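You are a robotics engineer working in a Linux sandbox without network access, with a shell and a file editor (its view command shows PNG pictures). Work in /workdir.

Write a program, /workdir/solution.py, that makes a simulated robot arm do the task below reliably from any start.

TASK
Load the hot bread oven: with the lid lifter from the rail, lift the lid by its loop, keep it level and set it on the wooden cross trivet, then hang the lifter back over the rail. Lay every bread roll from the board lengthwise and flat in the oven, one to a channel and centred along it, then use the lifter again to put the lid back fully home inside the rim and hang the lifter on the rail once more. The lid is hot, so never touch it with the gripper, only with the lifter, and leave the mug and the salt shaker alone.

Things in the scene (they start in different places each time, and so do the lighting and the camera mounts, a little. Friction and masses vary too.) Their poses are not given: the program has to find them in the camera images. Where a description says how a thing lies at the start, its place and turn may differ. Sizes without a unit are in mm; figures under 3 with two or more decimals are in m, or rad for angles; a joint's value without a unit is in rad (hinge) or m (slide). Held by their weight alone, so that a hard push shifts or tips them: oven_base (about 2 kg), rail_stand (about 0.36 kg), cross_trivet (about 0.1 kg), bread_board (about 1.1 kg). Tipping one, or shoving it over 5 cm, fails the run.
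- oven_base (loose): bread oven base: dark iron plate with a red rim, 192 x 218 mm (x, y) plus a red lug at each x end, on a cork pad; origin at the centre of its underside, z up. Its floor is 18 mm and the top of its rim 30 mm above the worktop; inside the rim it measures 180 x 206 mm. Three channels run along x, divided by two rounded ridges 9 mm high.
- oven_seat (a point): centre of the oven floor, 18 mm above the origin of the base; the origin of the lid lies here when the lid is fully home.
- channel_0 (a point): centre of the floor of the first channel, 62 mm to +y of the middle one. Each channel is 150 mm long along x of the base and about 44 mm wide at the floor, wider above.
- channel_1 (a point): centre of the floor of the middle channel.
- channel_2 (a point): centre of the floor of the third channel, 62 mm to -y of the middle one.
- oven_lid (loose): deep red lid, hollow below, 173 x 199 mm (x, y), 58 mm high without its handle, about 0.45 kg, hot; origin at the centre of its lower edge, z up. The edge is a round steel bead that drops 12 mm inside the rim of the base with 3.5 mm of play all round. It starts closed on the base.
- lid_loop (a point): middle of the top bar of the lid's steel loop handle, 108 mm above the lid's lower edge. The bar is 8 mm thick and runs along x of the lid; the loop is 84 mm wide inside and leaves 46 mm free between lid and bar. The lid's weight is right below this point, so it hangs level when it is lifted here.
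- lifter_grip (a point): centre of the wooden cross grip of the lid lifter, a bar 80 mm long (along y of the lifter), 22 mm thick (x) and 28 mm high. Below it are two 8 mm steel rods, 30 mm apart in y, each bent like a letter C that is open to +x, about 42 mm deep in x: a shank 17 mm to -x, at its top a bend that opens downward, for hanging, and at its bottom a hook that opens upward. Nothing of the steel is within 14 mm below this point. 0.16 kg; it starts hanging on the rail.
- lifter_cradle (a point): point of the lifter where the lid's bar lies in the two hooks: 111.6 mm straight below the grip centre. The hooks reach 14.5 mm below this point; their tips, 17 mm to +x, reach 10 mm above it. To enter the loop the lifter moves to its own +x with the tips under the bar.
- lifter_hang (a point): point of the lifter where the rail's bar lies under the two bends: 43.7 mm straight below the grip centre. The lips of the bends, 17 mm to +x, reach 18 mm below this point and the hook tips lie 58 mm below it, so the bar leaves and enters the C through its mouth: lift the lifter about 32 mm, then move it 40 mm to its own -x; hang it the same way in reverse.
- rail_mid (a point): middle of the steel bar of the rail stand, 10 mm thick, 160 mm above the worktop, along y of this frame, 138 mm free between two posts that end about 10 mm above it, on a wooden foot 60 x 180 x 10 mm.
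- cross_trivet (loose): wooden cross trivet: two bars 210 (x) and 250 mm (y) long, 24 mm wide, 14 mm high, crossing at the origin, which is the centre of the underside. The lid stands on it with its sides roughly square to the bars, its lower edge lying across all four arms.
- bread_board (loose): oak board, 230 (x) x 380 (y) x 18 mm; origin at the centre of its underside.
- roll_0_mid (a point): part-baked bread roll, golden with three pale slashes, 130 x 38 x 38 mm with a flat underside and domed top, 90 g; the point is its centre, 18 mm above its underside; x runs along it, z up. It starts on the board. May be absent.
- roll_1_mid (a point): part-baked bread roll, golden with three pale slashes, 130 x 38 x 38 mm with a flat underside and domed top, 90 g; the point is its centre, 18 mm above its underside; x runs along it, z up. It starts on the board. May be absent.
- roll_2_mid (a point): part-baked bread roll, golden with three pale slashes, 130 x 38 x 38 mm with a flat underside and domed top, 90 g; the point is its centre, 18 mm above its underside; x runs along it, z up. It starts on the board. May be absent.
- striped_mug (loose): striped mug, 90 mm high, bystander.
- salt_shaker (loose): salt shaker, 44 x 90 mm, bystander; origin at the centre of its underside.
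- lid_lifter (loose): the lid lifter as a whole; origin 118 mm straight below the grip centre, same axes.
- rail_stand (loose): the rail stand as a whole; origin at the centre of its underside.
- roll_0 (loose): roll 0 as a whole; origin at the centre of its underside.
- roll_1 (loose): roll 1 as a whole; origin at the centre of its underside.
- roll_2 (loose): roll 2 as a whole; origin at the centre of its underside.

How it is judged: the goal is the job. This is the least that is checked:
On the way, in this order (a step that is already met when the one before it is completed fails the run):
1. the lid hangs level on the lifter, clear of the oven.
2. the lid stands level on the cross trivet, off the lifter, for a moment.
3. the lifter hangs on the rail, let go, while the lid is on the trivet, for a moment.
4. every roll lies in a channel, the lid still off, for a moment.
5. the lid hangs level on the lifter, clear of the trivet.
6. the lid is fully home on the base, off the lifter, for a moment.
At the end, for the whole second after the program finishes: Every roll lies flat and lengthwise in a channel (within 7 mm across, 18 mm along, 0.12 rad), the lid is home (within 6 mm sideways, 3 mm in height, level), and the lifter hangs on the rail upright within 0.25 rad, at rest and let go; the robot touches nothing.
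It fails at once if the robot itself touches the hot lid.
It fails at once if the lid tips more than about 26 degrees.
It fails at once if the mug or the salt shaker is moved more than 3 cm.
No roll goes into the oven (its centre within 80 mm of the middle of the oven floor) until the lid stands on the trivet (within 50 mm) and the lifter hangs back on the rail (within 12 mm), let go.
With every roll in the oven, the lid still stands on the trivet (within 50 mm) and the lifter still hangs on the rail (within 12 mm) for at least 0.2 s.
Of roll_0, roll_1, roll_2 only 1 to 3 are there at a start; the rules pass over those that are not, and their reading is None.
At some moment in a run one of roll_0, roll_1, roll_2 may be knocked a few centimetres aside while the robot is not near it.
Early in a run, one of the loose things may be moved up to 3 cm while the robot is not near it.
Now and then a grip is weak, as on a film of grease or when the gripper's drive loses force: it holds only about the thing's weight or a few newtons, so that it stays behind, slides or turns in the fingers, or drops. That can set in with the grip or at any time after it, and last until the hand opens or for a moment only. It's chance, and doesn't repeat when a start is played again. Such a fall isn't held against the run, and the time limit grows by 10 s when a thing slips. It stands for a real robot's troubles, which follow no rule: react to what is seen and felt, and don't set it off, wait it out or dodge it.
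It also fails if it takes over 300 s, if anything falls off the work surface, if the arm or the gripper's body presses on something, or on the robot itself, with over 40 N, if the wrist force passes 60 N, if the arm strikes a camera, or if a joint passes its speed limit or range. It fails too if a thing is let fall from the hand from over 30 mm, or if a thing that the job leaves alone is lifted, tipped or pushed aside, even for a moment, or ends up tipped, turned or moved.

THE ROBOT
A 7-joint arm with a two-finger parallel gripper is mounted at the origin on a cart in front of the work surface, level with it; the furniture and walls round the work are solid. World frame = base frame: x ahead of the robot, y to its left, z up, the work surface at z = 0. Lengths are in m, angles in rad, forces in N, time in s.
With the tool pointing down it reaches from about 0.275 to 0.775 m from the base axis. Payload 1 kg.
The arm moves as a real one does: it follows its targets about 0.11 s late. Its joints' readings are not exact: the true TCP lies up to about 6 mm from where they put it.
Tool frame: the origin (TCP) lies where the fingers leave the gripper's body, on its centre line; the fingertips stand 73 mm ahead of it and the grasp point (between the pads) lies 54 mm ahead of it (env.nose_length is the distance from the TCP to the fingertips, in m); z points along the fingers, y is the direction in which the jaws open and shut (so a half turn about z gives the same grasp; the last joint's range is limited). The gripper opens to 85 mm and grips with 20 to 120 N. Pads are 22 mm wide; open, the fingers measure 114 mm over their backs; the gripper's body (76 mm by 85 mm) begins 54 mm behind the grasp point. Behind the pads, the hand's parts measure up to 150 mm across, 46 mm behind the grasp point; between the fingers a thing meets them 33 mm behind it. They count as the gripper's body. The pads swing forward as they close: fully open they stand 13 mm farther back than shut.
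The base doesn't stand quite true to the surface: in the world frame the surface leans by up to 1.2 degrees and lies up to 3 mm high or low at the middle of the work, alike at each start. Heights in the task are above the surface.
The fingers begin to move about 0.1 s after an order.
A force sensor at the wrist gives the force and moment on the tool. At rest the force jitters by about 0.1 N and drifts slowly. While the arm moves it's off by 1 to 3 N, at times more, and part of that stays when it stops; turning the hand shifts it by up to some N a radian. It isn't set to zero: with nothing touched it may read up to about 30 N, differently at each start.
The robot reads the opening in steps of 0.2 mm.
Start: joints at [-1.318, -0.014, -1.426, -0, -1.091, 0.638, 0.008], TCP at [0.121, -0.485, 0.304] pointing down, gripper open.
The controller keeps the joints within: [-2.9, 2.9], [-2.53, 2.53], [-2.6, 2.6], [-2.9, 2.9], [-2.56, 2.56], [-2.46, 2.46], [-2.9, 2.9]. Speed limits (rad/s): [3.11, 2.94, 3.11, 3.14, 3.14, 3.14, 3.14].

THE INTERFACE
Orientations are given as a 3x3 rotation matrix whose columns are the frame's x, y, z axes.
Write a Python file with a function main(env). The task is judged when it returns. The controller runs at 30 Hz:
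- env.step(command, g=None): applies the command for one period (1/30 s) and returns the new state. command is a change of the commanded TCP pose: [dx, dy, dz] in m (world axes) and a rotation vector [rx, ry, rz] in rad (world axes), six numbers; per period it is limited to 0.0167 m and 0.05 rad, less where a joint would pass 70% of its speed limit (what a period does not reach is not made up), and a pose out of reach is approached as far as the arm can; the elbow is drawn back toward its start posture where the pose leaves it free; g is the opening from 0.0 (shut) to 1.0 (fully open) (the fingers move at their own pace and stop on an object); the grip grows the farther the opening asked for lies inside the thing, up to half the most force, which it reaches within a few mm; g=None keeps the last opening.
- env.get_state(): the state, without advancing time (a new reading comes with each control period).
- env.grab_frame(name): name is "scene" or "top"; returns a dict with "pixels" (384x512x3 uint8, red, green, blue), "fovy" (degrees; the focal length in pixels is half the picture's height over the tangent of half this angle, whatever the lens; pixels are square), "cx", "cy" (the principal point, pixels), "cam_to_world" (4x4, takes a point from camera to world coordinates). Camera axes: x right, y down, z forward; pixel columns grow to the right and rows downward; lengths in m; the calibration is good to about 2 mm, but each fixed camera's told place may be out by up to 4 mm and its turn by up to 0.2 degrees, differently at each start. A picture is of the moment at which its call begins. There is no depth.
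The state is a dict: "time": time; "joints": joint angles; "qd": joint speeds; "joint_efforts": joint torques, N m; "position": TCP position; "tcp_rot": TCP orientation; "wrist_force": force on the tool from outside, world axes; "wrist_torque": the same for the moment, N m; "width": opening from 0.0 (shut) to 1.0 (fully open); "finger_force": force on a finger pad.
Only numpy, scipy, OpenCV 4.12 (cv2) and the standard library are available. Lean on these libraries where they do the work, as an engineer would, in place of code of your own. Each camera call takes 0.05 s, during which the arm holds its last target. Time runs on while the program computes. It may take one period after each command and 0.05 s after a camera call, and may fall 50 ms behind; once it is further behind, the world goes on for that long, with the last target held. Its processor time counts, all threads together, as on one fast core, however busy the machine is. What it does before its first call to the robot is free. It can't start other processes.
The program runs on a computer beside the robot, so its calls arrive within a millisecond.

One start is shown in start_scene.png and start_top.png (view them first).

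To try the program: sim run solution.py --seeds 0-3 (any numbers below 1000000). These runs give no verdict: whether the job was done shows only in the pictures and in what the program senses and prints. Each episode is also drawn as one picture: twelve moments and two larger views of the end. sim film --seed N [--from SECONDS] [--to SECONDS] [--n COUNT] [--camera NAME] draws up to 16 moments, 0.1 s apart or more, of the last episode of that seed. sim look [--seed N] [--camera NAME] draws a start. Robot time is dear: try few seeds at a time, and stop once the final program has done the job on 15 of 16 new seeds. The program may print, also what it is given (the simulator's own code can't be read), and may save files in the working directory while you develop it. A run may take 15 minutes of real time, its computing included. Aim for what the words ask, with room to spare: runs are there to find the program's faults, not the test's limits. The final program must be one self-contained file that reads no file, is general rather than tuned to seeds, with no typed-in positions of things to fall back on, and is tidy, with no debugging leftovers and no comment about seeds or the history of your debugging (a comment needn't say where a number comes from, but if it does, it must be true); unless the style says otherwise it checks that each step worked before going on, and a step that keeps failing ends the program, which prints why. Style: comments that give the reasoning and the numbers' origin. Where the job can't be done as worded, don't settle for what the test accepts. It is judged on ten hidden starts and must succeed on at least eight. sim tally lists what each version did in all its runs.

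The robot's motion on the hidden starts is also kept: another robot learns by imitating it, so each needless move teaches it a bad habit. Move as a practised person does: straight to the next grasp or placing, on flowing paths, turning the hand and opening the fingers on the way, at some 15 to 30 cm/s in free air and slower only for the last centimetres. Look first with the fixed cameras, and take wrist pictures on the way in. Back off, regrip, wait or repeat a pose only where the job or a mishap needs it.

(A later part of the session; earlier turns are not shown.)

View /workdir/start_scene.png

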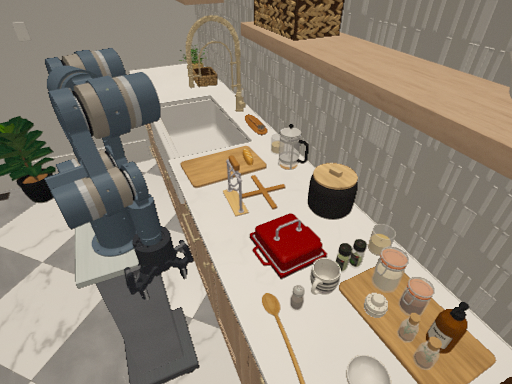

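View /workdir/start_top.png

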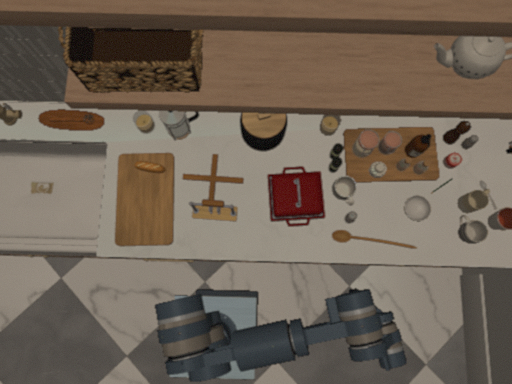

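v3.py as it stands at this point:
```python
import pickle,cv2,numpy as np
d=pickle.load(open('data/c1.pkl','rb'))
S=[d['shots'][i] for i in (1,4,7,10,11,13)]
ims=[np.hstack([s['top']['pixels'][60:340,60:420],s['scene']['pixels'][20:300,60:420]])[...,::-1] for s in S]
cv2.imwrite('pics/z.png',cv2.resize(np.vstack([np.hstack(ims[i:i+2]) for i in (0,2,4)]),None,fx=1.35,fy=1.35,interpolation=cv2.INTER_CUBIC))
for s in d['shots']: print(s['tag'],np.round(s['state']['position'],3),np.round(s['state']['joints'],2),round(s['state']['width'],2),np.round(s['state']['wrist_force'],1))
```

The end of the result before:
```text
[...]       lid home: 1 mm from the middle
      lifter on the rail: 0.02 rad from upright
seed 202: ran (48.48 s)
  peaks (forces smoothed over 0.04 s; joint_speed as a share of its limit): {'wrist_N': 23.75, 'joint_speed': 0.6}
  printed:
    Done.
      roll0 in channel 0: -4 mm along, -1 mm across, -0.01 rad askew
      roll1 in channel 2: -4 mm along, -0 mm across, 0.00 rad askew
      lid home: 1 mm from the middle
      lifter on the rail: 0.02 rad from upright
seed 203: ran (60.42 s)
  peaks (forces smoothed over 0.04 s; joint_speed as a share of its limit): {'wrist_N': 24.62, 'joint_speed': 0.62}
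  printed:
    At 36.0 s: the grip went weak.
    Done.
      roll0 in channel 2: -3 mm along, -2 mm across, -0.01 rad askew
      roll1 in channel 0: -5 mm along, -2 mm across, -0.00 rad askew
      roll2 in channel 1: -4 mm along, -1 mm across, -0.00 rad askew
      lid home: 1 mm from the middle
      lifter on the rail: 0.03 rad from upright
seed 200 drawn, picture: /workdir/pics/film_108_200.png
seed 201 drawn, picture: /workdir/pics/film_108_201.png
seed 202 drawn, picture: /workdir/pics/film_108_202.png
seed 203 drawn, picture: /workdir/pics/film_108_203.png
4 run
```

```bash
cd /workdir; cat > sheet.py <<'E'
import sys,glob,cv2,numpy as np,re
out=[]
for s in sys.argv[1:]:
    f=max(glob.glob(f'pics/film_*_{s}.png'),key=lambda p:int(p.split('_')[1])); im=cv2.imread(f)
    top=im[675+150:675+330,110:470]; sc=im[675+130:675+360,790:1060]
    tiles=[im[r*225+70:r*225+185,c*300+95:c*300+225] for r,c in ((0,2),(0,3),(1,0),(1,1),(1,2),(1,3),(2,0),(2,1))]
    mid=np.vstack([np.hstack(tiles[:4]),np.hstack(tiles[4:])])
    row=np.hstack([cv2.resize(x,None,fx=460/len(x),fy=460/len(x),interpolation=cv2.INTER_CUBIC) for x in (mid,top,sc)])
    cv2.putText(row,s,(5,25),0,.9,(0,255,0),2); out.append(row)
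cv2.imwrite('pics/z.png',np.vstack(out))
E
python3 sheet.py 200 201 202 203
```

View /workdir/pics/z.png

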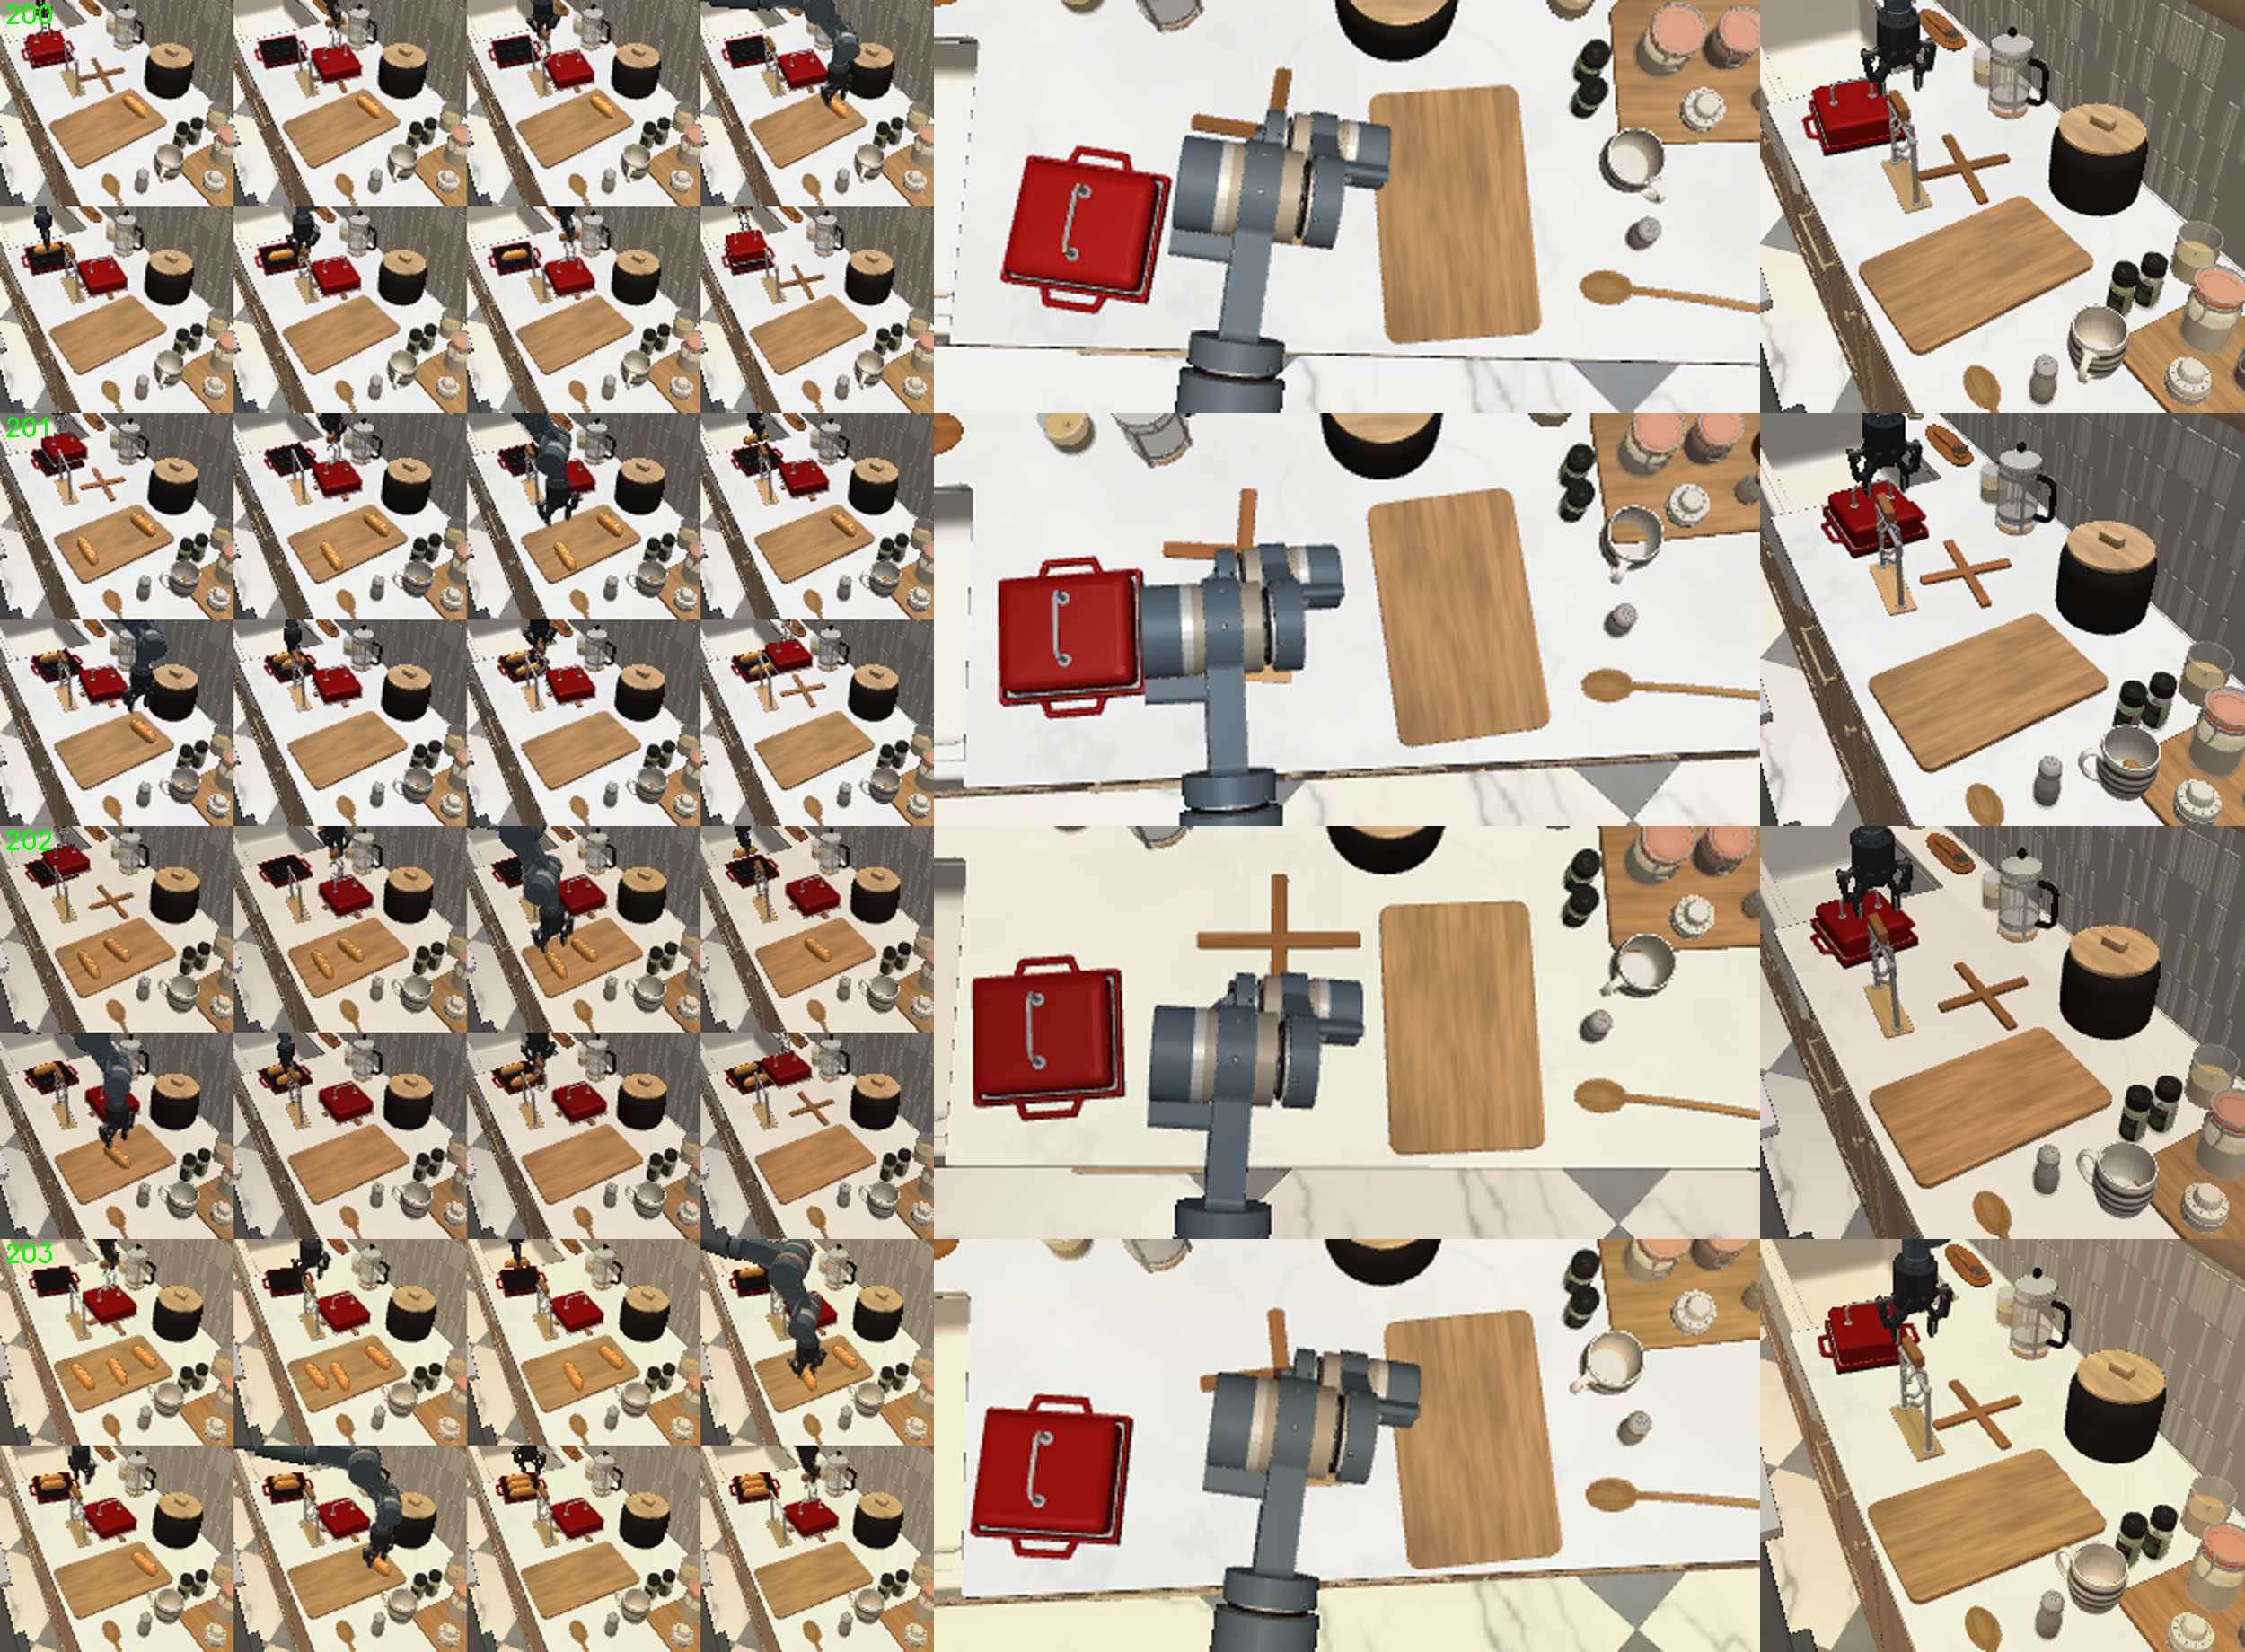

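```bash
cd /workdir; export OMP_NUM_THREADS=1; python3 - <<'E'
F={f:open(f).read() for f in ('a_geom.py','b_eyes.py','c_arm.py','d_job.py')}
def rep(f,a,b):
    assert F[f].count(a)==1,(f,F[f].count(a),a); F[f]=F[f].replace(a,b)
def cut(f,a,b,new=''):
    s=F[f]; i=s.index(a); j=s.index(b,i) if b else len(s); F[f]=s[:i]+new+s[j:]
A,B,C,D=F
cut(D,'    def carry_height','    def hang_lid_on_hooks')
cut(D,'    def carry_lid','        leaving = len(arm.plan)','''    def carry_lid(self, stand):
        """Carry the lid to its stand in a low arch, without swing."""
        arm = self.arm
        rolls = [self.at[name][2, 3] + ROLL_HEIGHT for name in self.rolls if self.in_oven(name)]
        height = max([CARRY_Z] + [top + 0.02 for top in rolls])
        start, end = arm.goal() @ self.held["lid"], flat(self.lid_place(stand), height if stand == "base" else 0.05)
        corners = lattice(1, 1, 1, 0) * (*BOXES["lid"][0][:2], 0)
        half = np.max([np.abs(corners @ (inv(self.at["rail"]) @ T)[:3, :3].T) for T in (start, end)], (0, 1))
        goal = self.tool_for("lid", end)
        a, b = coordinates(arm.goal())[:3], coordinates(goal)[:3]
        way, top = self.round_rail(a, b, half[:2] + 0.008), b[2] + height - end[2, 3]
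        # It climbs as it goes, and is at full height before it comes over any roll: 0.24 m from the oven's middle.
        climb = norm(a[:2] - self.at["base"][:2, 3]) - 0.24 if rolls else 0.05
        if climb < 0.03:
            arm.shift((top - a[2]) * UP, CREEP)
            a[2], climb = top, 0.03
        s = np.linspace(0, arc_length(way)[-1], 40)
        z = np.minimum(np.interp(s, (0, climb), (a[2], top)), b[2] + 0.5 * (s[-1] - s))
        via = np.c_[resample(way, arc_length(way), s), z]
''')
rep(D,'''LID_SWING = 0.73''','''CARRY_Z = 0.082         # the lid's edge when carried: 52 mm above the rim and 26 mm above the rolls
LID_SWING = 0.73''')
for f in F: open(f,'w').write(F[f])
E
cat a_geom.py b_eyes.py c_arm.py d_job.py > solution.py; python3 -m pyflakes solution.py; awk 'length>120' solution.py; sed -n 1,215p solution.py
```

```bash
cd /workdir; sed -n '/^# Ways in which/,/^# -* motion/p' solution.py; sed -n '/^# -* the job/,/^class Job/p' solution.py
```

```bash
cd /workdir; sed -n '/# -- the lifter/,/# -- mishaps/p' solution.py
```

```text
"""Load the hot bread oven.

Lifter off the rail, lid to the trivet, lifter back; rolls into the channels; lifter again, lid home,
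lifter back.

Eyes   finds things by drawing their known shapes and fitting the drawings to the two fixed cameras.
Arm    plays smoothed moves, keeps moving while pictures are worked on, and watches the grip.
Job    picks each step from how things stand, so a knock or a slip only changes which step is next.

Poses are 4x4 matrices. Lengths are in m, except in the shapes, which are entered in mm.
"""
import time
from collections import deque

import cv2
import numpy as np
from numpy.linalg import inv, norm
from scipy import fft, ndimage
from scipy.optimize import least_squares
from scipy.spatial.transform import Rotation

cv2.setNumThreads(1)    # threads are charged together, so more of them gain nothing


class Failure(Exception):
    """Ends the program; the message says why."""


class Mishap(Exception):
    """A step went wrong in a way that the program can take up."""


# ---------------------------------------------------------------------------- geometry

MM = 1e-3
UP = np.array([0.0, 0.0, 1.0])


def pose(xyz=(0, 0, 0), yaw=0.0, rotvec=None):
    T = np.eye(4)
    T[:3, :3] = cv2.Rodrigues(np.array((0, 0, yaw) if rotvec is None else rotvec, float))[0]
    T[:3, 3] = xyz
    return T


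def apply(T, points):
    return np.asarray(points) @ T[:3, :3].T + T[:3, 3]


def wrap(angle, period=2 * np.pi):
    return (angle + period / 2) % period - period / 2


def yaw_of(T):
    return np.arctan2(T[1, 0], T[0, 0])


def tilt_of(T):
    return np.arccos(np.clip(T[2, 2], -1, 1))


def pitched(angle):
    return pose(rotvec=(0, angle, 0))


def above(T, height):
    return pose(height * UP) @ T


def flat(T, z):
    """The level pose at height z with T's place and heading."""
    return pose((*T[:2, 3], z), yaw_of(T))


def lattice(step, *reaches):
    """Offsets on a grid that reaches so far each way along each axis; zero is the middle one."""
    axes = [np.arange(-round(r / step), round(r / step) + 1) * step for r in reaches]
    return np.stack(np.meshgrid(*axes, indexing="ij"), -1).reshape(-1, len(axes))


# The program works in a frame that lies in the worktop. The worktop's lean is alike at each
# start, so it was measured once, in two ways, because the joint readings have an error of
# their own: by triangulation with both cameras, and by touching it with the fingertips.
# The two share one figure for the slope along x.
WORKTOP_SEEN = pose((0, 0, -0.0052), rotvec=(0.0100, -0.0128, 0))
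WORKTOP_FELT = pose((0, 0, -0.0003), rotvec=(0.0075, -0.0128, 0))

# Dimensions from the task's description.
SEAT_Z, RIM_Z, TRIVET_Z, BOARD_Z, RAIL_Z = 0.018, 0.030, 0.014, 0.018, 0.160
LID_HEIGHT, LOOP_Z = 0.058, 0.108
ROLL_HEIGHT, CHANNEL_PITCH = 0.038, 0.062
# The lifter's frame here has its origin at the grip centre; these are depths below it.
HANG, CRADLE, HOOK_BOTTOM = 0.0437, 0.1116, 0.1261

# ---------------------------------------------------------------------------- shapes

# Rough colours as shares of the worktop's; each picture refines them.
MATERIALS = {"red": (.8, .14, .14), "rim": (.8, .14, .14), "iron": (.2, .2, .2), "steel": (.8, .8, .8),
             "teak": (.72, .45, .25), "grip": (.62, .4, .22), "beech": (.95, .75, .5),
             "oak": (.85, .65, .4), "crust": (1.05, .72, .3), "slash": (1.1, .95, .65),
             "hand": (.15, .15, .15), "arm": (.3, .38, .45)}


class Shape:
    """Flat convex faces and round rods, entered in mm, for drawing a thing."""

    def __init__(self):
        self.parts = []

    def face(self, material, corners):
        self.parts.append((material, np.array(corners) * MM, 0.0))
        return self

    def rod(self, material, radius, *points):
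        self.parts += [(material, np.array(ends) * MM, radius * MM) for ends in zip(points, points[1:])]
        return self

    def loft(self, material, *rings, cap=True):
        """The skin over anticlockwise rings, listed from the bottom up."""
        for a, b in zip(rings, rings[1:]):
            for i in range(len(a)):
                self.face(material, [a[i - 1], a[i], b[i], b[i - 1]])
        return self.face(material, rings[-1]) if cap else self

    def solid(self, material, *rings):
        return self.face(material, rings[0][::-1]).loft(material, *rings)

    def done(self, shift=(0, 0, 0)):
        materials, corners, radii = zip(*self.parts)
        corners = [c + np.multiply(shift, MM) for c in corners]
        ends = np.cumsum([len(c) for c in corners])
        self.spans = [slice(e - len(c), e) for e, c in zip(ends, corners)]
        self.points = np.vstack(corners)
        self.material = [list(MATERIALS).index(m) for m in materials]
        self.radius = np.array(radii)
        self.centre = np.array([c.mean(0) for c in corners])
        first, second, last = (np.array([c[i] for c in corners]) for i in (0, 1, -1))
        axis = np.where(self.radius[:, None] > 0, second - first, np.cross(second - first, last - first))
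        self.axis = axis / norm(axis, axis=1, keepdims=True)    # a rod's direction, a face's normal
        return self


def rect(sx, sy, z, cut=0.0, y=0.0):
    a, b = sx / 2, sy / 2
    half = np.array([(a, cut - b), (a, b - cut), (a - cut, b), (cut - a, b)] if cut else [(a, -b), (a, b)])
    return np.array([(u, v + y, z) for u, v in (*half, *-half)])


def disc(radius, z, x=0.0, y=0.0):
    a = np.arange(12) * np.pi / 6
    return np.c_[x + radius * np.cos(a), y + radius * np.sin(a), np.full(12, z)]


# Sizes follow the description; what it leaves out (lugs, bevels, flanges) was fitted to
# pictures. Outlines are about 2 mm undersize, which makes up for the drawing's border pixels,
# and start 6 mm up, because in the pictures the worktop hides the lowest 6 mm of everything.

def base_shape():
    s = Shape().loft("iron", rect(190, 216, 10), rect(190, 216, 15), cap=False).face("iron", rect(180, 206, 18))
    s.loft("rim", rect(190, 216, 15), rect(190, 216, 28), rect(180, 206, 28), rect(180, 206, 18), cap=False)
    for k in (-1, 1):
        s.rod("rim", 5, (98 * k, -43, 22), (116 * k, -36, 22), (116 * k, 36, 22), (98 * k, 43, 22))
    return s.done()


def lid_shape():
    bead = rect(161, 187, 6)
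    s = Shape().rod("steel", 6, *bead, bead[0])
    s.loft("red", *[rect(164 - less, 189 - less, z, 8) for less, z in ((0, 8), (0, 12), (0, 42), (7, 55), (23, 60))])
    s.rod("steel", 4, (-46, 0, 60), (-46, 0, 102), (-36, 0, 110), (36, 0, 110), (46, 0, 102), (46, 0, 60))
    return s.face("steel", disc(10, 61, x=-46)).face("steel", disc(10, 61, x=46)).done()


def rail_shape():
    s = Shape().loft("beech", rect(58, 178, 6), rect(58, 178, 10))
    for y in (-75, 75):
        s.face("steel", disc(11, 12, y=y)).rod("steel", 6, *[(0, y, z) for z in (17, 70, 120, 165)])
    return s.rod("steel", 5, (0, -75, 160), (0, 75, 160)).done()


def lifter_shape(rods=(-15, 15)):
    s = Shape().solid("grip", rect(20, 78, -12, 4), rect(20, 78, 12, 4))
    for y in rods:
        s.rod("steel", 4, (0, y, -18), (0, y, -33), (17, y, -46), (17, y, -58))
        s.rod("steel", 4, (0, y, -33), (-17, y, -46), (-17, y, -108), (0, y, -122), (17, y, -107))
    return s.done()


def trivet_shape():
    s = Shape()
    for size in ((208, 22), (22, 248)):
        s.loft("teak", rect(*size, 6), rect(*size, 14))
    return s.done()


def board_shape():
    return Shape().loft("oak", rect(228, 378, 6, 12), rect(228, 378, 18, 12)).done()


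def roll_shape():
    a = (np.arange(12) + 0.5) * np.pi / 6
    x, y = (np.sign(v) * np.abs(v) ** 0.63 for v in (np.cos(a), np.sin(a)))     # a squarish oval
    slices = ((61, 16, 3), (62.5, 19, 19.5), (56.5, 17, 29.5), (45, 12.5, 36))
    s = Shape().solid("crust", *[np.c_[sx * x, sy * y, np.full(12, z)] for sx, sy, z in slices])
    for middle in (-30, 0, 30):
        s.rod("slash", 2.5, (middle - 13, -7.5, 38), (middle + 13, 7.5, 38))
    return s.done()


def pad_root(width):
    """How far ahead of the TCP the fingers' links end. Links of 57.5 mm give the stated 13 mm of swing."""
    return np.sqrt(0.0575 ** 2 - (width / 2 - 0.0055) ** 2) - 0.029


def hand_shape(width):
```

```text
# Ways in which a thing may be out: standard deviations of x, y, z and of turns about them.
ON_WORKTOP = (0.02, 0.02, 0, 0, 0, 0.2)
ON_RAIL = (0, 0.02, 0, 0, 0.1, 0)
ANY_WAY = (0.01, 0.01, 0.01, 0.2, 0.2, 0.2)
SEEN = 0.3      # a fit's score: things in plain view score about 0.5 to 0.95, absent ones about 0 or less


class Eyes:
    """Keeps the pose of every thing up to date from the two fixed cameras."""

    def __init__(self, env, arm):
        self.env, self.arm = env, arm
        self.cams, self.views, self.sightings = {}, {}, 0
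        self.at = {}        # name -> pose of a thing that stands free
        self.held = {}      # name -> pose in the tool frame of a thing that moves with the hand

    def look(self, *names):
        """Take new pictures, forgetting the old ones."""
        self.views = {}
        for name in names:
            self.also(name)

    def also(self, name):
        """Add a picture to those just taken."""
        self.arm.step()     # a fresh reading to go with the picture
        frame = self.env.grab_frame(name)
        if name not in self.cams:
            self.cams[name] = Camera(frame, {"scene": 0.35, "top": 0.75}[name])
        self.views[name] = View(self.cams[name], frame, self.arm.tool(), self.arm.state)

    def things(self, view):
        return {"hand": (view.hand, view.tool), **{n: (SHAPES[n], T) for n, T in self.at.items()},
                **{n: (SHAPES[n], view.tool @ T) for n, T in self.held.items()}}

    def split(self, view, names):
        things = self.things(view)
        return [things.pop(n) for n in names], list(things.values())

    def move(self, names, change, view):
        """Apply a change of pose, as seen in `view`, to the named things."""
        for name in names:
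            if name in self.held:
                self.held[name] = inv(view.tool) @ change @ view.tool @ self.held[name]
            else:
                self.at[name] = change @ self.at[name]

    def fit(self, names, spread, pivot=None, views=None, blurs=(1.2, 0.5), learn=False):
        """Fit the named things as one rigid body, by Gauss-Newton from coarse to fine. The freedoms
        `spread` are in the first thing's frame, moved to `pivot`. Returns the change of pose in
        the first view and the share of the mismatch round the things that drawing them removes."""
        views = views or list(self.views.values())
        free = np.flatnonzero(spread)
        steps = np.array([2 * MM] * 3 + [0.03] * 3)[free]     # about half a pixel
        prior = np.diag(np.array(spread)[free] ** -2.0)
        pivot = np.eye(4) if pivot is None else pivot
        scenes = [self.split(view, names) for view in views]

        def change(own, x):
            full = np.zeros(6)
            full[free] = x
            frame = own[0][1] @ pivot
            return frame @ pose(full[:3], rotvec=full[3:]) @ inv(frame)

        def moved(own, x):
            self.arm.keep_moving()
            return [(shape, change(own, x) @ T) for shape, T in own]

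        x = np.zeros(len(free))
        for blur in blurs:
            terms = []
            for view, (own, others) in zip(views, scenes):
                patch = Patch(view, moved(own, x), others, int(3 + 1.5 * blur))
                if (patch.used & patch.covered).sum() > 30:
                    patch.match_colours(moved(own, x))
                    slopes = [(patch.error(moved(own, x - d), blur) - patch.error(moved(own, x + d), blur)).ravel()
                              / (2 * d.sum()) for d in np.diag(steps)]
                    terms.append((patch, own, np.transpose(slopes)))
            for _ in range(5):
                H, g = prior.copy(), -prior @ x
                for patch, own, J in terms:
                    error = patch.error(moved(own, x), blur)
                    weighted = J.T * np.repeat(trust(error), 3) / MISMATCH ** 2
                    H += weighted @ J
                    g += weighted @ error.ravel()
                dx = np.linalg.solve(H, g)
                x += dx
                if np.abs(dx / steps).max() < 0.08:
                    break
        with_it = without = 1.0
        for patch, own, _ in terms:
            if learn:
                patch.cam.colours = patch.colours
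            patch.used &= patch.covered
            with_it += misfit(patch.error(moved(own, x), blur))
            without += misfit(patch.error([], blur))
        return change(scenes[0][0], x), 1 - with_it / without if terms else np.nan

    def refine(self, names, spread, **options):
        """Fit the things, move them accordingly and return the score, which is NaN if the arm hides them."""
        change, score = self.fit(names, spread, **options)
        self.move(names, change, (options.get("views") or list(self.views.values()))[0])
        return score

    def costs(self, names, offsets):
        """How much worse (or, below zero, better) the pictures are explained with the things at each offset."""
        costs = np.zeros(len(offsets))
        for view in self.views.values():
            self.arm.keep_moving()
            own, others = self.split(view, names)
            centre = apply(own[0][1], own[0][0].points.mean(0))
            shifts = view.cam.project(centre + offsets)[0] - view.cam.project(centre)[0]
            costs += Patch(view, own, others, int(np.abs(shifts).max())).shift_costs(own, shifts)
        return costs

    def search(self, names, offsets):
        """Jump to the best offset if it is clearly better than staying, since a fit only pulls in
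        from a pixel or two. Returns whether it jumped."""
        costs = self.costs(names, offsets)
        best, stay = costs.argmin(), costs[len(costs) // 2]
        if costs[best] > min(1.15 * stay, 0) - 1:
            return False
        self.move(names, pose(offsets[best]), self.views["scene"])
        return True

    def follow(self, *names):
        """Find standing things again: they may have been pushed a few cm. One camera alone places
        them less well than two did, so it only overrules them if they have moved."""
        before = {name: self.at[name] for name in names}
        jumped = self.search(names, lattice(0.004, 0.048, 0.048, 0))
        score = self.refine(names, ON_WORKTOP, blurs=(2.0, 1.2, 0.5) if jumped else (0.7,))
        change = inv(before[names[0]]) @ self.at[names[0]]
        moved = norm(change[:3, 3]) > 0.005 or abs(yaw_of(change)) > 0.05
        if not (score > SEEN and (moved or len(self.views) > 1)):
            self.at.update(before)
        return score

    def hunt(self, name, guesses, offsets, spread, tries=3):
        """Find a thing that has fallen: slide each guessed pose over the offsets, fit the most
        promising ones, and keep the best. Returns its score."""
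        found = []
        for guess in guesses:
            self.at[name] = guess
            sunken = apply(guess, SHAPES[name].points)[:, 2].min() + offsets[:, 2] < -0.008
            costs = np.where(sunken, np.inf, self.costs([name], offsets))
            found.append((costs.min(), pose(offsets[costs.argmin()]) @ guess))
        fitted = []
        for _, self.at[name] in sorted(found, key=lambda f: f[0])[:tries]:
            score = self.refine([name], spread, blurs=(1.5, 0.9, 0.5))
            fitted.append((self.costs([name], np.zeros((1, 3)))[0], score, self.at[name]))
        _, score, self.at[name] = min(fitted, key=lambda f: f[0])
        return score

    def roll_angle(self, name):
        """How far a roll has rolled over about its length, in quarter turns, going by where its slashes
        and its flat side show. Its pose is kept as if it lay flat."""
        level, axis, misfits = self.at[name], pose(ROLL_HEIGHT / 2 * UP), {}
        for quarters in (0, 1, -1, 2):
            self.at[name] = level @ axis @ pose(rotvec=(quarters * np.pi / 2, 0, 0)) @ inv(axis)
            self.refine([name], (0.003, 0.003, 0.003, 0.2, 0.05, 0.05), pivot=axis, blurs=(0.8, 0.4))
            misfits[quarters] = 0
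            for view in self.views.values():
                own, others = self.split(view, [name])
                patch = Patch(view, [(SHAPES[name], level)], others, 2)
                misfits[quarters] += misfit(patch.error(own, 0.4))
        self.at[name] = level
        return min(misfits, key=misfits.get)

    def follow_lifter_on_rail(self):
        """Hanging, the lifter can only slide along the bar and swing about it."""
        self.search(["lifter"], lattice(0.004, 0.048) * self.at["rail"][:3, 1])
        return self.refine(["lifter"], ON_RAIL, pivot=pose((0, 0, -HANG)))

    def locate_hand(self):
        """Where the scene camera sees the hand, against where the joints put it. The hand's height
        is known from the joints, so one camera is enough for x and y."""
        view = self.views["scene"]
        level = inv(view.tool)
        level[:3, 3] = 0
        change, score = self.fit(["hand"], (0.01, 0.01, 0, 0, 0, 0), level, [view], (0.8,), learn=True)
        if score > 0.5:
            self.sightings += 1
            self.arm.offset += change[:3, 3] / min(self.sightings, 3)       # a mean over the last few
            for v in self.views.values():
                v.tool = change @ v.tool

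    def spot(self):
        """Rough poses of the large things from the top picture, by colour and outline."""
        top = self.views["top"]
        brown, where = brownness(top.cam.plan(top.image, 0.012)), IN_REACH.copy()
        for name, keep_off in (("base", 0.12), ("board", 0.17), ("trivet", 0.10), ("rail", 0)):
            plan = redness(top.cam.plan(top.image, 0.04)) if name == "base" else brown
            score, self.at[name] = best_match(plan, name, where)
            if score < 0.35:
                raise Failure(f"the {name} is not to be seen")
            where &= norm(GRID - self.at[name][:2, 3], axis=2) > keep_off
        self.at["lid"] = self.at["base"] @ pose((0, 0, SEAT_Z))
        self.at["lifter"] = self.at["rail"] @ pose((0, 0, RAIL_Z + HANG), np.pi)

    def survey(self):
        """Exact poses from the first pictures. Each camera's told pose is a few mm out, so the things
        are fitted in each alone and the cameras are then corrected until they agree."""
        top, scene = self.views["top"], self.views["scene"]
        self.refine(["rail"], ON_WORKTOP, views=[top], blurs=(1.5,))
        self.at["lifter"] = self.at["rail"] @ pose((0, 0, RAIL_Z + HANG), np.pi)
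        self.follow_lifter_on_rail()
        groups = {("board",): BOARD_Z, ("trivet",): TRIVET_Z, ("base", "lid"): 0.05, ("rail", "lifter"): 0.06}
        heights, pixels = np.array(list(groups.values())), {}
        for view in (top, scene):
            pixels[view] = []
            for names, z in groups.items():
                self.refine(names, ON_WORKTOP, views=[view], blurs=(1.5, 0.5), learn=True)
                pixels[view].append(view.cam.project(apply(self.at[names[0]], (0, 0, z)))[0])

        def disagreement(d):
            for view, c in zip(pixels, d.reshape(2, 6)):
                view.cam.pose = view.cam.told @ pose(c[:3] * 0.002, rotvec=c[3:] * 0.0017)   # half the stated limits
            a, b = (view.cam.at_height(np.array(uv), heights) for view, uv in pixels.items())
            return np.r_[(a - b)[:, :2].ravel() / MM, d]

        disagreement(least_squares(disagreement, np.zeros(12), method="lm").x)      # leaves the cameras corrected
        for names, point in zip(groups, top.cam.at_height(np.array(pixels[top]), heights)):
            self.move(names, pose((*(point[:2] - self.at[names[0]][:2, 3]), 0)), top)
        self.find_rolls()
        # What is left of the first pictures is the backdrop, against which all is drawn from now on.
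        for view in (top, scene):
            view.cam.backdrop = np.where(view.clear[..., None], view.image, 1)
            for thing in self.things(view).values():
                self.arm.keep_moving()
                patch = Patch(view, [thing], [], 2)
                patch.backdrop[patch.used] = 1

    def find_rolls(self):
        """Rolls are what the bare board does not account for in the top picture."""
        top = self.views["top"]
        own, others = self.split(top, ["board"])
        patch, odd = Patch(top, own, others, 8), np.zeros(top.clear.shape, np.float32)
        difference = norm(patch.image - patch.draw(own), axis=2)
        odd[patch.box] = np.clip(difference / 0.1 - 0.8, 0, 1) * brownness(patch.image)     # the grain is below 0.08
        plan = top.cam.plan(odd, BOARD_Z + 0.027)

        def within(T, half):
            return (np.abs((GRID - T[:2, 3]) @ T[:2, :2]) < half).all(2)

        for name in ROLLS:
            self.arm.keep_moving()
            score, T = best_match(plan, "roll", within(self.at["board"], (0.105, 0.18)))
            if score < 0.42:        # rolls were seen to match at over 0.55, bare board at under 0.3
                break
            blob = plan * within(T, (0.08, 0.035))
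            T[:2, 3] = np.average(GRID.reshape(-1, 2), 0, blob.ravel())
            plan[blob > 0] = 0
            # Crust and oak can be much alike in colour, so a fit may stray; then it is begun again to one side.
            for aside in (0, 0.005, -0.005):
                self.at[name] = T @ pose((0, aside, BOARD_Z))
                if self.refine([name], (0.006, 0.006, 0, 0, 0, 0.1), blurs=(1.2, 0.8, 0.5)) > 0.55:
                    self.refine([name], ON_WORKTOP, blurs=(0.5,), learn=True)
                    break
            else:
                self.at[name] = above(T, BOARD_Z)


# ---------------------------------------------------------------------------- motion
# ---------------------------------------------------------------------------- the job

MARGIN = 0.025          # room kept round obstacles; rounded corners use up about half of it
# An approach slows down FAR from its goal and takes a picture. Creeping on to NEAR takes 0.3 s,
# enough to work on the picture, so the last stretch is corrected without a stop.
FAR, NEAR = 0.055, 0.038
# Over the trivet an upright wrist would come within a cm of the wall shelf, so the lifter is
# held with the hand leaning; at the lid that puts the wrist 4 cm nearer the robot.
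LEAN = 0.15
LIFT_OFF_RAIL = 0.040   # lips and hook tips pass the rail for lifts of 23 to 53 mm
IN_MOUTH = 0.087        # depth of the lid's bar below the grip for going in and out: 76 to 98 mm is free
BACK_OFF = 0.045        # the C reaches 21 mm ahead, so this leaves 19 mm to a bar
CARRY_Z = 0.082         # the lid's edge when carried: 52 mm above the rim and 26 mm above the rolls
LID_SWING = 0.73        # s, the lid's period on its bar, reckoned for a thin shell
LID_WEIGHT = 2.2        # N, half of it: the wrist's vertical force tells whether the lid is on the hooks
ROLL_PINCH = 0.0305     # steered point above a roll's underside: the fingertips then end 9 mm above it
GRIP_THICKNESS, GRIP_LENGTH, ROLL_WIDTH = 0.022, 0.080, 0.036       # the last as the fingers read it
LID_SEEN = 0.6          # a lid drawn in the right place scores 0.8 or more
FIRM = 25               # N on a pad: sound grips were seen to read about 60, weak ones 6 to 23
MOST_MISHAPS = 10       # at 10 to 20 s each, more would hardly fit in the time

# Half-sizes and tops of boxes that cover each thing, for planning; they follow the shapes.
BOXES = {"rail": [(0.006, 0.081, 0.17), (0.03, 0.09, 0.01)], "lifter": [(0.011, 0.04, 0.014)],
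         "base": [(0.096, 0.109, RIM_Z), (0.121, 0.048, RIM_Z)],
         "lid": [(0.0865, 0.0995, LID_HEIGHT), (0.05, 0.004, LOOP_Z + 0.004)],
         "trivet": [(0.105, 0.012, TRIVET_Z), (0.012, 0.125, TRIVET_Z)], "board": [(0.115, 0.19, BOARD_Z)],
         **dict.fromkeys(ROLLS, [(0.065, 0.019, ROLL_HEIGHT)])}


def in_joint_range(tool):
    """Whether the last joint stays 0.2 rad inside its range."""
    q = coordinates(tool)
    return abs(q[3] - np.arctan2(q[1], q[0])) < 2.7


class Job:
```

```text
    # -- the lifter

    def take_lifter(self):
        """Take the grip across its thickness, lift the bends off the rail and draw the C back off it."""
        arm, eyes = self.arm, self.eyes
        grasp = pose(yaw=-self.side * np.pi / 2) @ tool_pose((0, 0, 0, 0, -LEAN, 0))

        def goal():
            return self.on_rail((inv(self.at["rail"]) @ self.at["lifter"])[1, 3]) @ grasp

        self.travel(above(goal(), FAR), 0.06, 0.02, drop=0.015)
        if not self.rolls:
            self.survey()       # the fine work on the first pictures is done on the way
        arm.wait(0.4)
        arm.opening = 0.06
        self.close_in(above(goal(), NEAR))
        eyes.follow("rail", "lifter")
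        if eyes.follow_lifter_on_rail() < SEEN:
            self.lost.add("lifter")
            self.confirm()
        self.go_in(goal(), -UP)
        eyes.also("top")
        if self.lid_is_on("trivet"):
            self.review(self.rolls)
            self.confirm()
        elif self.lid_is_on("base"):
            eyes.follow("base", "lid")
        needed = not self.lid_is_on(self.lid_stand())     # or else it hangs askew and only needs straightening
        self.grip("lifter", inv(grasp), GRIP_THICKNESS, 0.03, (LIFT_OFF_RAIL if needed else 0.008) * UP)
        self.regrip = False
        if not needed:
            return self.lower_on_rail()
        arm.shift(BACK_OFF * self.at["rail"][:3, 0], SLOW)

    def hang_lifter(self, tilt=0.0):
        """Hang the lifter in the middle of the rail, with a look ahead at the rolls if they are next."""
        arm, eyes = self.arm, self.eyes

        def goal(back, lift):
            return self.tool_for("lifter", self.on_rail(0, tilt) @ pose((-back, 0, lift)))

        self.travel(goal(FAR, LIFT_OFF_RAIL + 0.004), 0.028, HOOK_BOTTOM - 0.008, speed=CARRY if self.regrip else FAST)
        self.close_in(goal(NEAR, LIFT_OFF_RAIL))
        eyes.follow("rail")
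        self.check_in_hand("lifter")
        self.go_in(goal(0, LIFT_OFF_RAIL), self.on_rail(0, tilt)[:3, 0])
        arm.queue(goal(0, 0.012), SLOW)
        if not self.regrip and self.lid_is_on("trivet"):
            eyes.also("top")
            if eyes.follow("lid") < LID_SEEN:
                self.lost.add("lid")
            self.confirm()
            eyes.follow("board")
            self.review(self.rolls)
            self.tries_at_closing = 0
        arm.lower(goal(0, 0.001))
        self.leave_lifter(0)

    def lower_on_rail(self):
        """Hang the lifter straight back while its C is still round the rail."""
        arm = self.arm
        _, along, z = (inv(self.at["rail"]) @ arm.goal() @ self.held["lifter"])[:3, 3]
        goal = self.tool_for("lifter", self.on_rail(along))
        arm.queue(above(goal, max(z - RAIL_Z - HANG, 0)), CREEP)
        arm.lower(goal, 0.03)
        self.leave_lifter(along)

    def leave_lifter(self, along):
        self.let_go("lifter", self.arm.width() + 0.038)
        self.at["lifter"] = self.on_rail(along)
        self.arm.shift(-0.05 * self.arm.goal()[:3, 2], SLOW, through=True)

    # -- the lid

    def at_loop(self, lid, back, depth):
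        """Tool pose that has the lid's bar `depth` below the grip and `back` ahead of it. The C opens
        toward the oven's side, so the lifter enters on its way from the rail without passing the loop."""
        bar = pose(apply(lid, LOOP_Z * UP), yaw_of(lid) + self.side * np.pi / 2)
        return self.tool_for("lifter", bar @ pose((-back, 0, depth)))

    def measure_lid(self):
        """Fit the lid on the base with all six freedoms, to see whether it has gone right down. If it has not,
        its high edge is the one on the rim, and the next try aims up to 2 mm away from that."""
        self.eyes.look("scene", "top")
        if self.eyes.refine(["lid"], (0.01, 0.01, 0.005, 0.1, 0.1, 0.05), blurs=(1.0, 0.5)) < LID_SEEN:
            self.lost.add("lid")
        elif not self.lid_is_on("base"):
            self.count_mishap("the lid has not gone right down")
            self.tries_at_closing += 1
            self.aim[:2] += np.clip(0.06 * (inv(self.at["base"]) @ self.at["lid"])[:2, 2], -0.002, 0.002)
        self.level_lid()

    def level_lid(self):
        """A lid that is right down has a known height and no tilt."""
        for stand in ("trivet", "base"):
            if self.lid_is_on(stand):
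                self.at["lid"] = flat(self.at["lid"], self.lid_place(stand)[2, 3])

    def hang_lid_on_hooks(self):
        """The heights at which the lid's weight left the hooks put it 1.3 mm lower than the figures do."""
        self.held["lid"] = self.held["lifter"] @ pose(-(CRADLE + LOOP_Z + 0.0013) * UP, -self.side * np.pi / 2)

    def hook_lid(self, stand):
        """Enter the loop and lift the lid clear. `stand` is where it is to go, and is looked at meanwhile."""
        arm, eyes = self.arm, self.eyes
        self.travel(self.at_loop(self.at["lid"], FAR + 0.012, IN_MOUTH + 0.004), 0.028, HOOK_BOTTOM - 0.014)
        self.close_in(self.at_loop(self.at["lid"], NEAR + 0.01, IN_MOUTH))
        if eyes.follow(*(("base", "lid") if self.lid_is_on("base") else ("lid",))) < LID_SEEN:
            self.lost.add("lid")
            self.confirm()
        self.check_in_hand("lifter")
        lid = self.at["lid"]
        self.go_in(self.at_loop(lid, 0, IN_MOUTH), self.side * flat(lid, 0)[:3, 1])
        self.hooked = True
        arm.queue(self.at_loop(lid, 0, CRADLE - 0.006), SLOW)
        # Slowly up as the hooks take the weight, until the edge is 14 mm above the rim.
        arm.queue(self.at_loop(lid, 0, CRADLE + 0.026), CREEP)
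        arm.run(0.5)
        self.unloaded, oven_is_open = arm.lift_force(), self.lid_is_on("trivet")
        del self.at["lid"]
        self.hang_lid_on_hooks()
        eyes.look("scene", "top")
        if stand == "trivet":
            eyes.follow("trivet")
            eyes.follow("rail")
        elif oven_is_open:
            eyes.follow("base")
            self.review(self.rolls)

    def lid_hangs(self):
        return self.unloaded - self.arm.lift_force(6) > LID_WEIGHT

    def carry_lid(self, stand):
        """Carry the lid to its stand in a low arch, without swing."""
        arm = self.arm
        rolls = [self.at[name][2, 3] + ROLL_HEIGHT for name in self.rolls if self.in_oven(name)]
        height = max([CARRY_Z] + [top + 0.02 for top in rolls])
        start, end = arm.goal() @ self.held["lid"], flat(self.lid_place(stand), height if stand == "base" else 0.05)
        corners = lattice(1, 1, 1, 0) * (*BOXES["lid"][0][:2], 0)
        half = np.max([np.abs(corners @ (inv(self.at["rail"]) @ T)[:3, :3].T) for T in (start, end)], (0, 1))
        goal = self.tool_for("lid", end)
        a, b = coordinates(arm.goal())[:3], coordinates(goal)[:3]
        way, top = self.round_rail(a, b, half[:2] + 0.008), b[2] + height - end[2, 3]
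        # It climbs as it goes, and is at full height before it comes over any roll: 0.24 m from the oven's middle.
        climb = norm(a[:2] - self.at["base"][:2, 3]) - 0.24 if rolls else 0.05
        if climb < 0.03:
            arm.shift((top - a[2]) * UP, CREEP)
            a[2], climb = top, 0.03
        s = np.linspace(0, arc_length(way)[-1], 40)
        z = np.minimum(np.interp(s, (0, climb), (a[2], top)), b[2] + 0.5 * (s[-1] - s))
        via = np.c_[resample(way, arc_length(way), s), z]
        leaving = len(arm.plan) * PERIOD
        arm.queue(goal, CARRY, via, swing=LID_SWING)
        arm.wait(max(leaving, 0.3) + 0.25)
        if not self.lid_hangs():
            raise Mishap("the lid did not come up")
        arm.run(0.15)
        self.set_lid_down(stand)

    def set_lid_down(self, stand):
        """An edge that lands on the rim turns the lid about its bar and so drives itself farther out: only the
        3.5 mm of play count. Friction at the bar leaves the lid hanging as much as 0.035 rad askew, which is
        4 mm at the edge, so the edge is measured on the way down. It goes in at one steady speed, because
        speeding up swings it out by 2 mm or more."""
        arm, closing = self.arm, stand == "base"
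        place = self.lid_place(stand) @ pose(self.aim * closing)
        rim, speed = (RIM_Z - SEAT_Z, TOUCH) if closing else (0, CREEP)

        def goal(height):
            return self.tool_for("lid", above(place, height))

        def sink_to(height):
            while arm.tool()[2, 3] > goal(height)[2, 3] and arm.left() > 0.5 * MM:
                arm.step()

        arm.queue(goal(rim + 0.03), SLOW)
        arm.run()
        arm.queue(goal(rim + 0.012), speed)
        arm.wait(0.07)
        self.eyes.look("scene", "top")
        # The arm may hide the lid from above. The scene camera alone then needs the height, which a firm grip fixes.
        hanging, spread = self.held["lid"], (0.01, 0.01, 0.005 * self.regrip, 0.1, 0.03, 0.05)
        seen = self.eyes.refine(["lid"], spread, pivot=pose(LOOP_Z * UP), blurs=(1.0, 0.5)) > LID_SEEN
        slip = inv(hanging) @ self.held["lid"]
        self.held["lid"] = hanging @ flat(slip, slip[2, 3]) if seen else hanging
        if not seen:
            raise Mishap("the lid does not hang as it should")
        arm.queue(goal(rim + 0.009), speed)
        arm.queue(goal(-0.012 if closing else -0.004), speed)
        # A lid that still hangs 5 mm above the floor is inside the rim. One that does not may yet have slid in.
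        sink_to(rim + 0.004)
        loaded = arm.lift_force(6)
        sink_to(0.005)
        in_doubt = closing and arm.lift_force(2) - loaded > LID_WEIGHT
        if in_doubt:
            sink_to(-0.006)
        del self.held["lid"]
        self.at["lid"] = place
        if in_doubt:
            self.measure_lid()

    def unhook(self):
        """Drop the hooks below the bar and back out of the loop."""
        lid = self.at["lid"]
        self.arm.queue(self.at_loop(lid, 0, IN_MOUTH), SLOW)
        self.arm.queue(self.at_loop(lid, BACK_OFF, IN_MOUTH + 0.002), SLOW)
        self.arm.run(0.1)
        self.hooked = False

    # -- the rolls

    def handier(self, tools):
        """Of two tool poses half a turn apart, the one that keeps the hand to a quarter turn between rail,
        board and oven."""
        return min(filter(in_joint_range, tools), key=lambda T: abs(coordinates(T)[3] - self.side * np.pi / 4))

    def roll_grasp(self, name, opening):
        """The tool's pose for taking a roll, and the roll's pose once squared to the jaws. They go across its
        middle, but a roll that has fallen close to the lid or the rail is taken toward an end, or aslant.
        A slanting hand goes less deep, to keep its lower finger off the ground."""
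        dome = 0.4 * np.sign(self.rolls[name])
        for slant in sorted((0, 0.2, -0.2, 0.4, -0.4), key=lambda slant: abs(slant - dome)):
            for along in (0, 0.02, -0.02, 0.04, -0.04):
                centre = self.at[name] @ pose((along, 0, ROLL_HEIGHT / 2), rotvec=(slant, 0, 0))
                height = ROLL_PINCH - ROLL_HEIGHT / 2 + 0.016 * abs(slant)
                tool = self.handier(centre @ tool_pose((0, 0, height, yaw, 0, 0)) for yaw in (0, np.pi))
                if self.hand_fits(tool, opening):
                    return tool, centre @ pose((-along, 0, -ROLL_HEIGHT / 2))
        raise Failure(f"{name} lies where the fingers cannot reach it without touching the lid or the rail")

    def pick_roll(self, name):
        """Take a roll. While the hand is away from them, the lifter and the rolls already laid are checked."""
        arm, eyes = self.arm, self.eyes
        # Next to another thing, or for a toppled roll, the fingers open only about 6 mm wider than the roll
        # on each side, feel their way down, and come straight back out.
        sides = apply(self.at[name], [(0, -0.04, 0), (0, 0.04, 0)])
        beside = self.height_near(sides, 0.02, set(self.at) - {name}).max() - self.at[name][2, 3]
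        tight = beside > 0.005 or self.rolls[name]
        opening = 0.051 if self.rolls[name] else 0.048 if tight else 0.06

        def goal(back):
            return self.roll_grasp(name, opening)[0] @ pose(-back * UP)

        self.travel(goal(FAR), 0.06, 0.02, drop=0.015)
        arm.wait(0.4)
        arm.opening = opening
        self.close_in(goal(NEAR))
        if eyes.follow(name) < 0.45:
            self.lost.add(name)
            self.confirm()
        grasp, roll = self.roll_grasp(name, opening)
        self.go_in(goal(0.03) if tight else grasp, grasp[:3, 2])
        eyes.also("top")
        if eyes.follow_lifter_on_rail() < SEEN:
            self.lost.add("lifter")
        laid = set(self.rolls) - set(self.loose_rolls())
        self.review(laid)
        # A roll that has only slid along its channel is in nobody's way, and can wait until the hand is there.
        if self.lost or not self.lifter_hangs() or any(self.channel_of(other, 0.03) is None for other in laid):
            self.confirm()
        if tight and arm.lower(grasp, 0.03, 8):     # a finger has met something; a shallower hold will do
            short = (inv(arm.goal()) @ grasp)[2, 3]
            if short > 0.014:
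                self.lost.add(name)
                raise Mishap(f"the fingers cannot get down beside {name}")
            grasp = goal(short)
        self.grip(name, inv(grasp) @ roll, ROLL_WIDTH, 0.13, -max(0.014, beside + 0.01) * grasp[:3, 2])
        if arm.width() < ROLL_WIDTH - 0.0015:       # on its side it reads 3 mm less
            self.rolls[name] = self.rolls[name] or 1

    def place_roll(self, name):
        """Lay the roll in the middle of a free channel."""
        arm, eyes = self.arm, self.eyes
        # The far channel first, so that no roll is carried over another and each has one neighbour at most.
        taken = [round((inv(self.at["base"]) @ self.at[other])[1, 3] / CHANNEL_PITCH)
                 for other in self.rolls if other != name and self.in_oven(other)]
        order = {1: (0,), 2: (1, -1, 0), 3: (1, 0, -1)}[len(self.rolls)]
        channel = next(c * self.side for c in order if c * self.side not in taken)

        def place():
            return self.lid_place("base") @ pose((0, channel * CHANNEL_PITCH, 0))

        def goal(height):
            return self.handier(self.tool_for(name, above(place(), height) @ pose(yaw=yaw)) for yaw in (0, np.pi))

        self.travel(goal(FAR), 0.065 + abs(self.held[name][0, 3]), ROLL_PINCH, drop=0.015)
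        # A grip that weakens at the start is taken afresh. Later on, stopping would only keep the
        # roll in the air longer, so it goes on and is measured in the fingers before it is laid down.
        arm.wait(0.55)
        arm.least_force = 0.0
        self.close_in(goal(NEAR))
        eyes.follow("base")
        self.check_in_hand(name)
        self.go_in(goal(0.016), -UP)        # from here on it could meet a ridge
        eyes.also("top")
        self.review([other for other in self.rolls if other != name and not self.in_oven(other)])
        arm.lower(goal(0.003))
        self.let_go(name, 0.047)        # the fingers' backs then stay 5 mm from the next roll
        self.at[name] = place()
        arm.shift(0.035 * UP, SLOW, through=True)

    def right_roll(self, name):
        """A toppled roll was taken with the hand slanting toward its dome. Let go with the hand slanting the other
        way, it has turned back 1.25 rad and falls flat by itself. The near end of the board, emptied first, is
        the place for it: there the hand leans out toward the robot, over nothing."""
        arm, over, board = self.arm, np.sign(self.rolls[name]), self.at["board"]
        spot = apply(board, (0, -0.1 * np.sign(board[0, 1]), BOARD_Z))

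        def goal(height):
            centre = pose(spot + height * UP, over * np.pi / 2) @ pose(rotvec=(-over * 0.85, 0, 0))
            return self.tool_for(name, centre @ pose(-ROLL_HEIGHT / 2 * UP))

        arm.least_force = 0.0
        self.travel(goal(0.06), 0.1, ROLL_PINCH + 0.01, drop=0.015, speed=CARRY)
        arm.run()
        arm.lower(goal(0.03))
        self.let_go(name, arm.width() + 0.008)
        arm.wait(0.2)
        arm.shift(-0.04 * arm.goal()[:3, 2], CREEP)
        self.lost.add(name)
        self.count_mishap(f"{name} had toppled over")

    # -- mishaps
```

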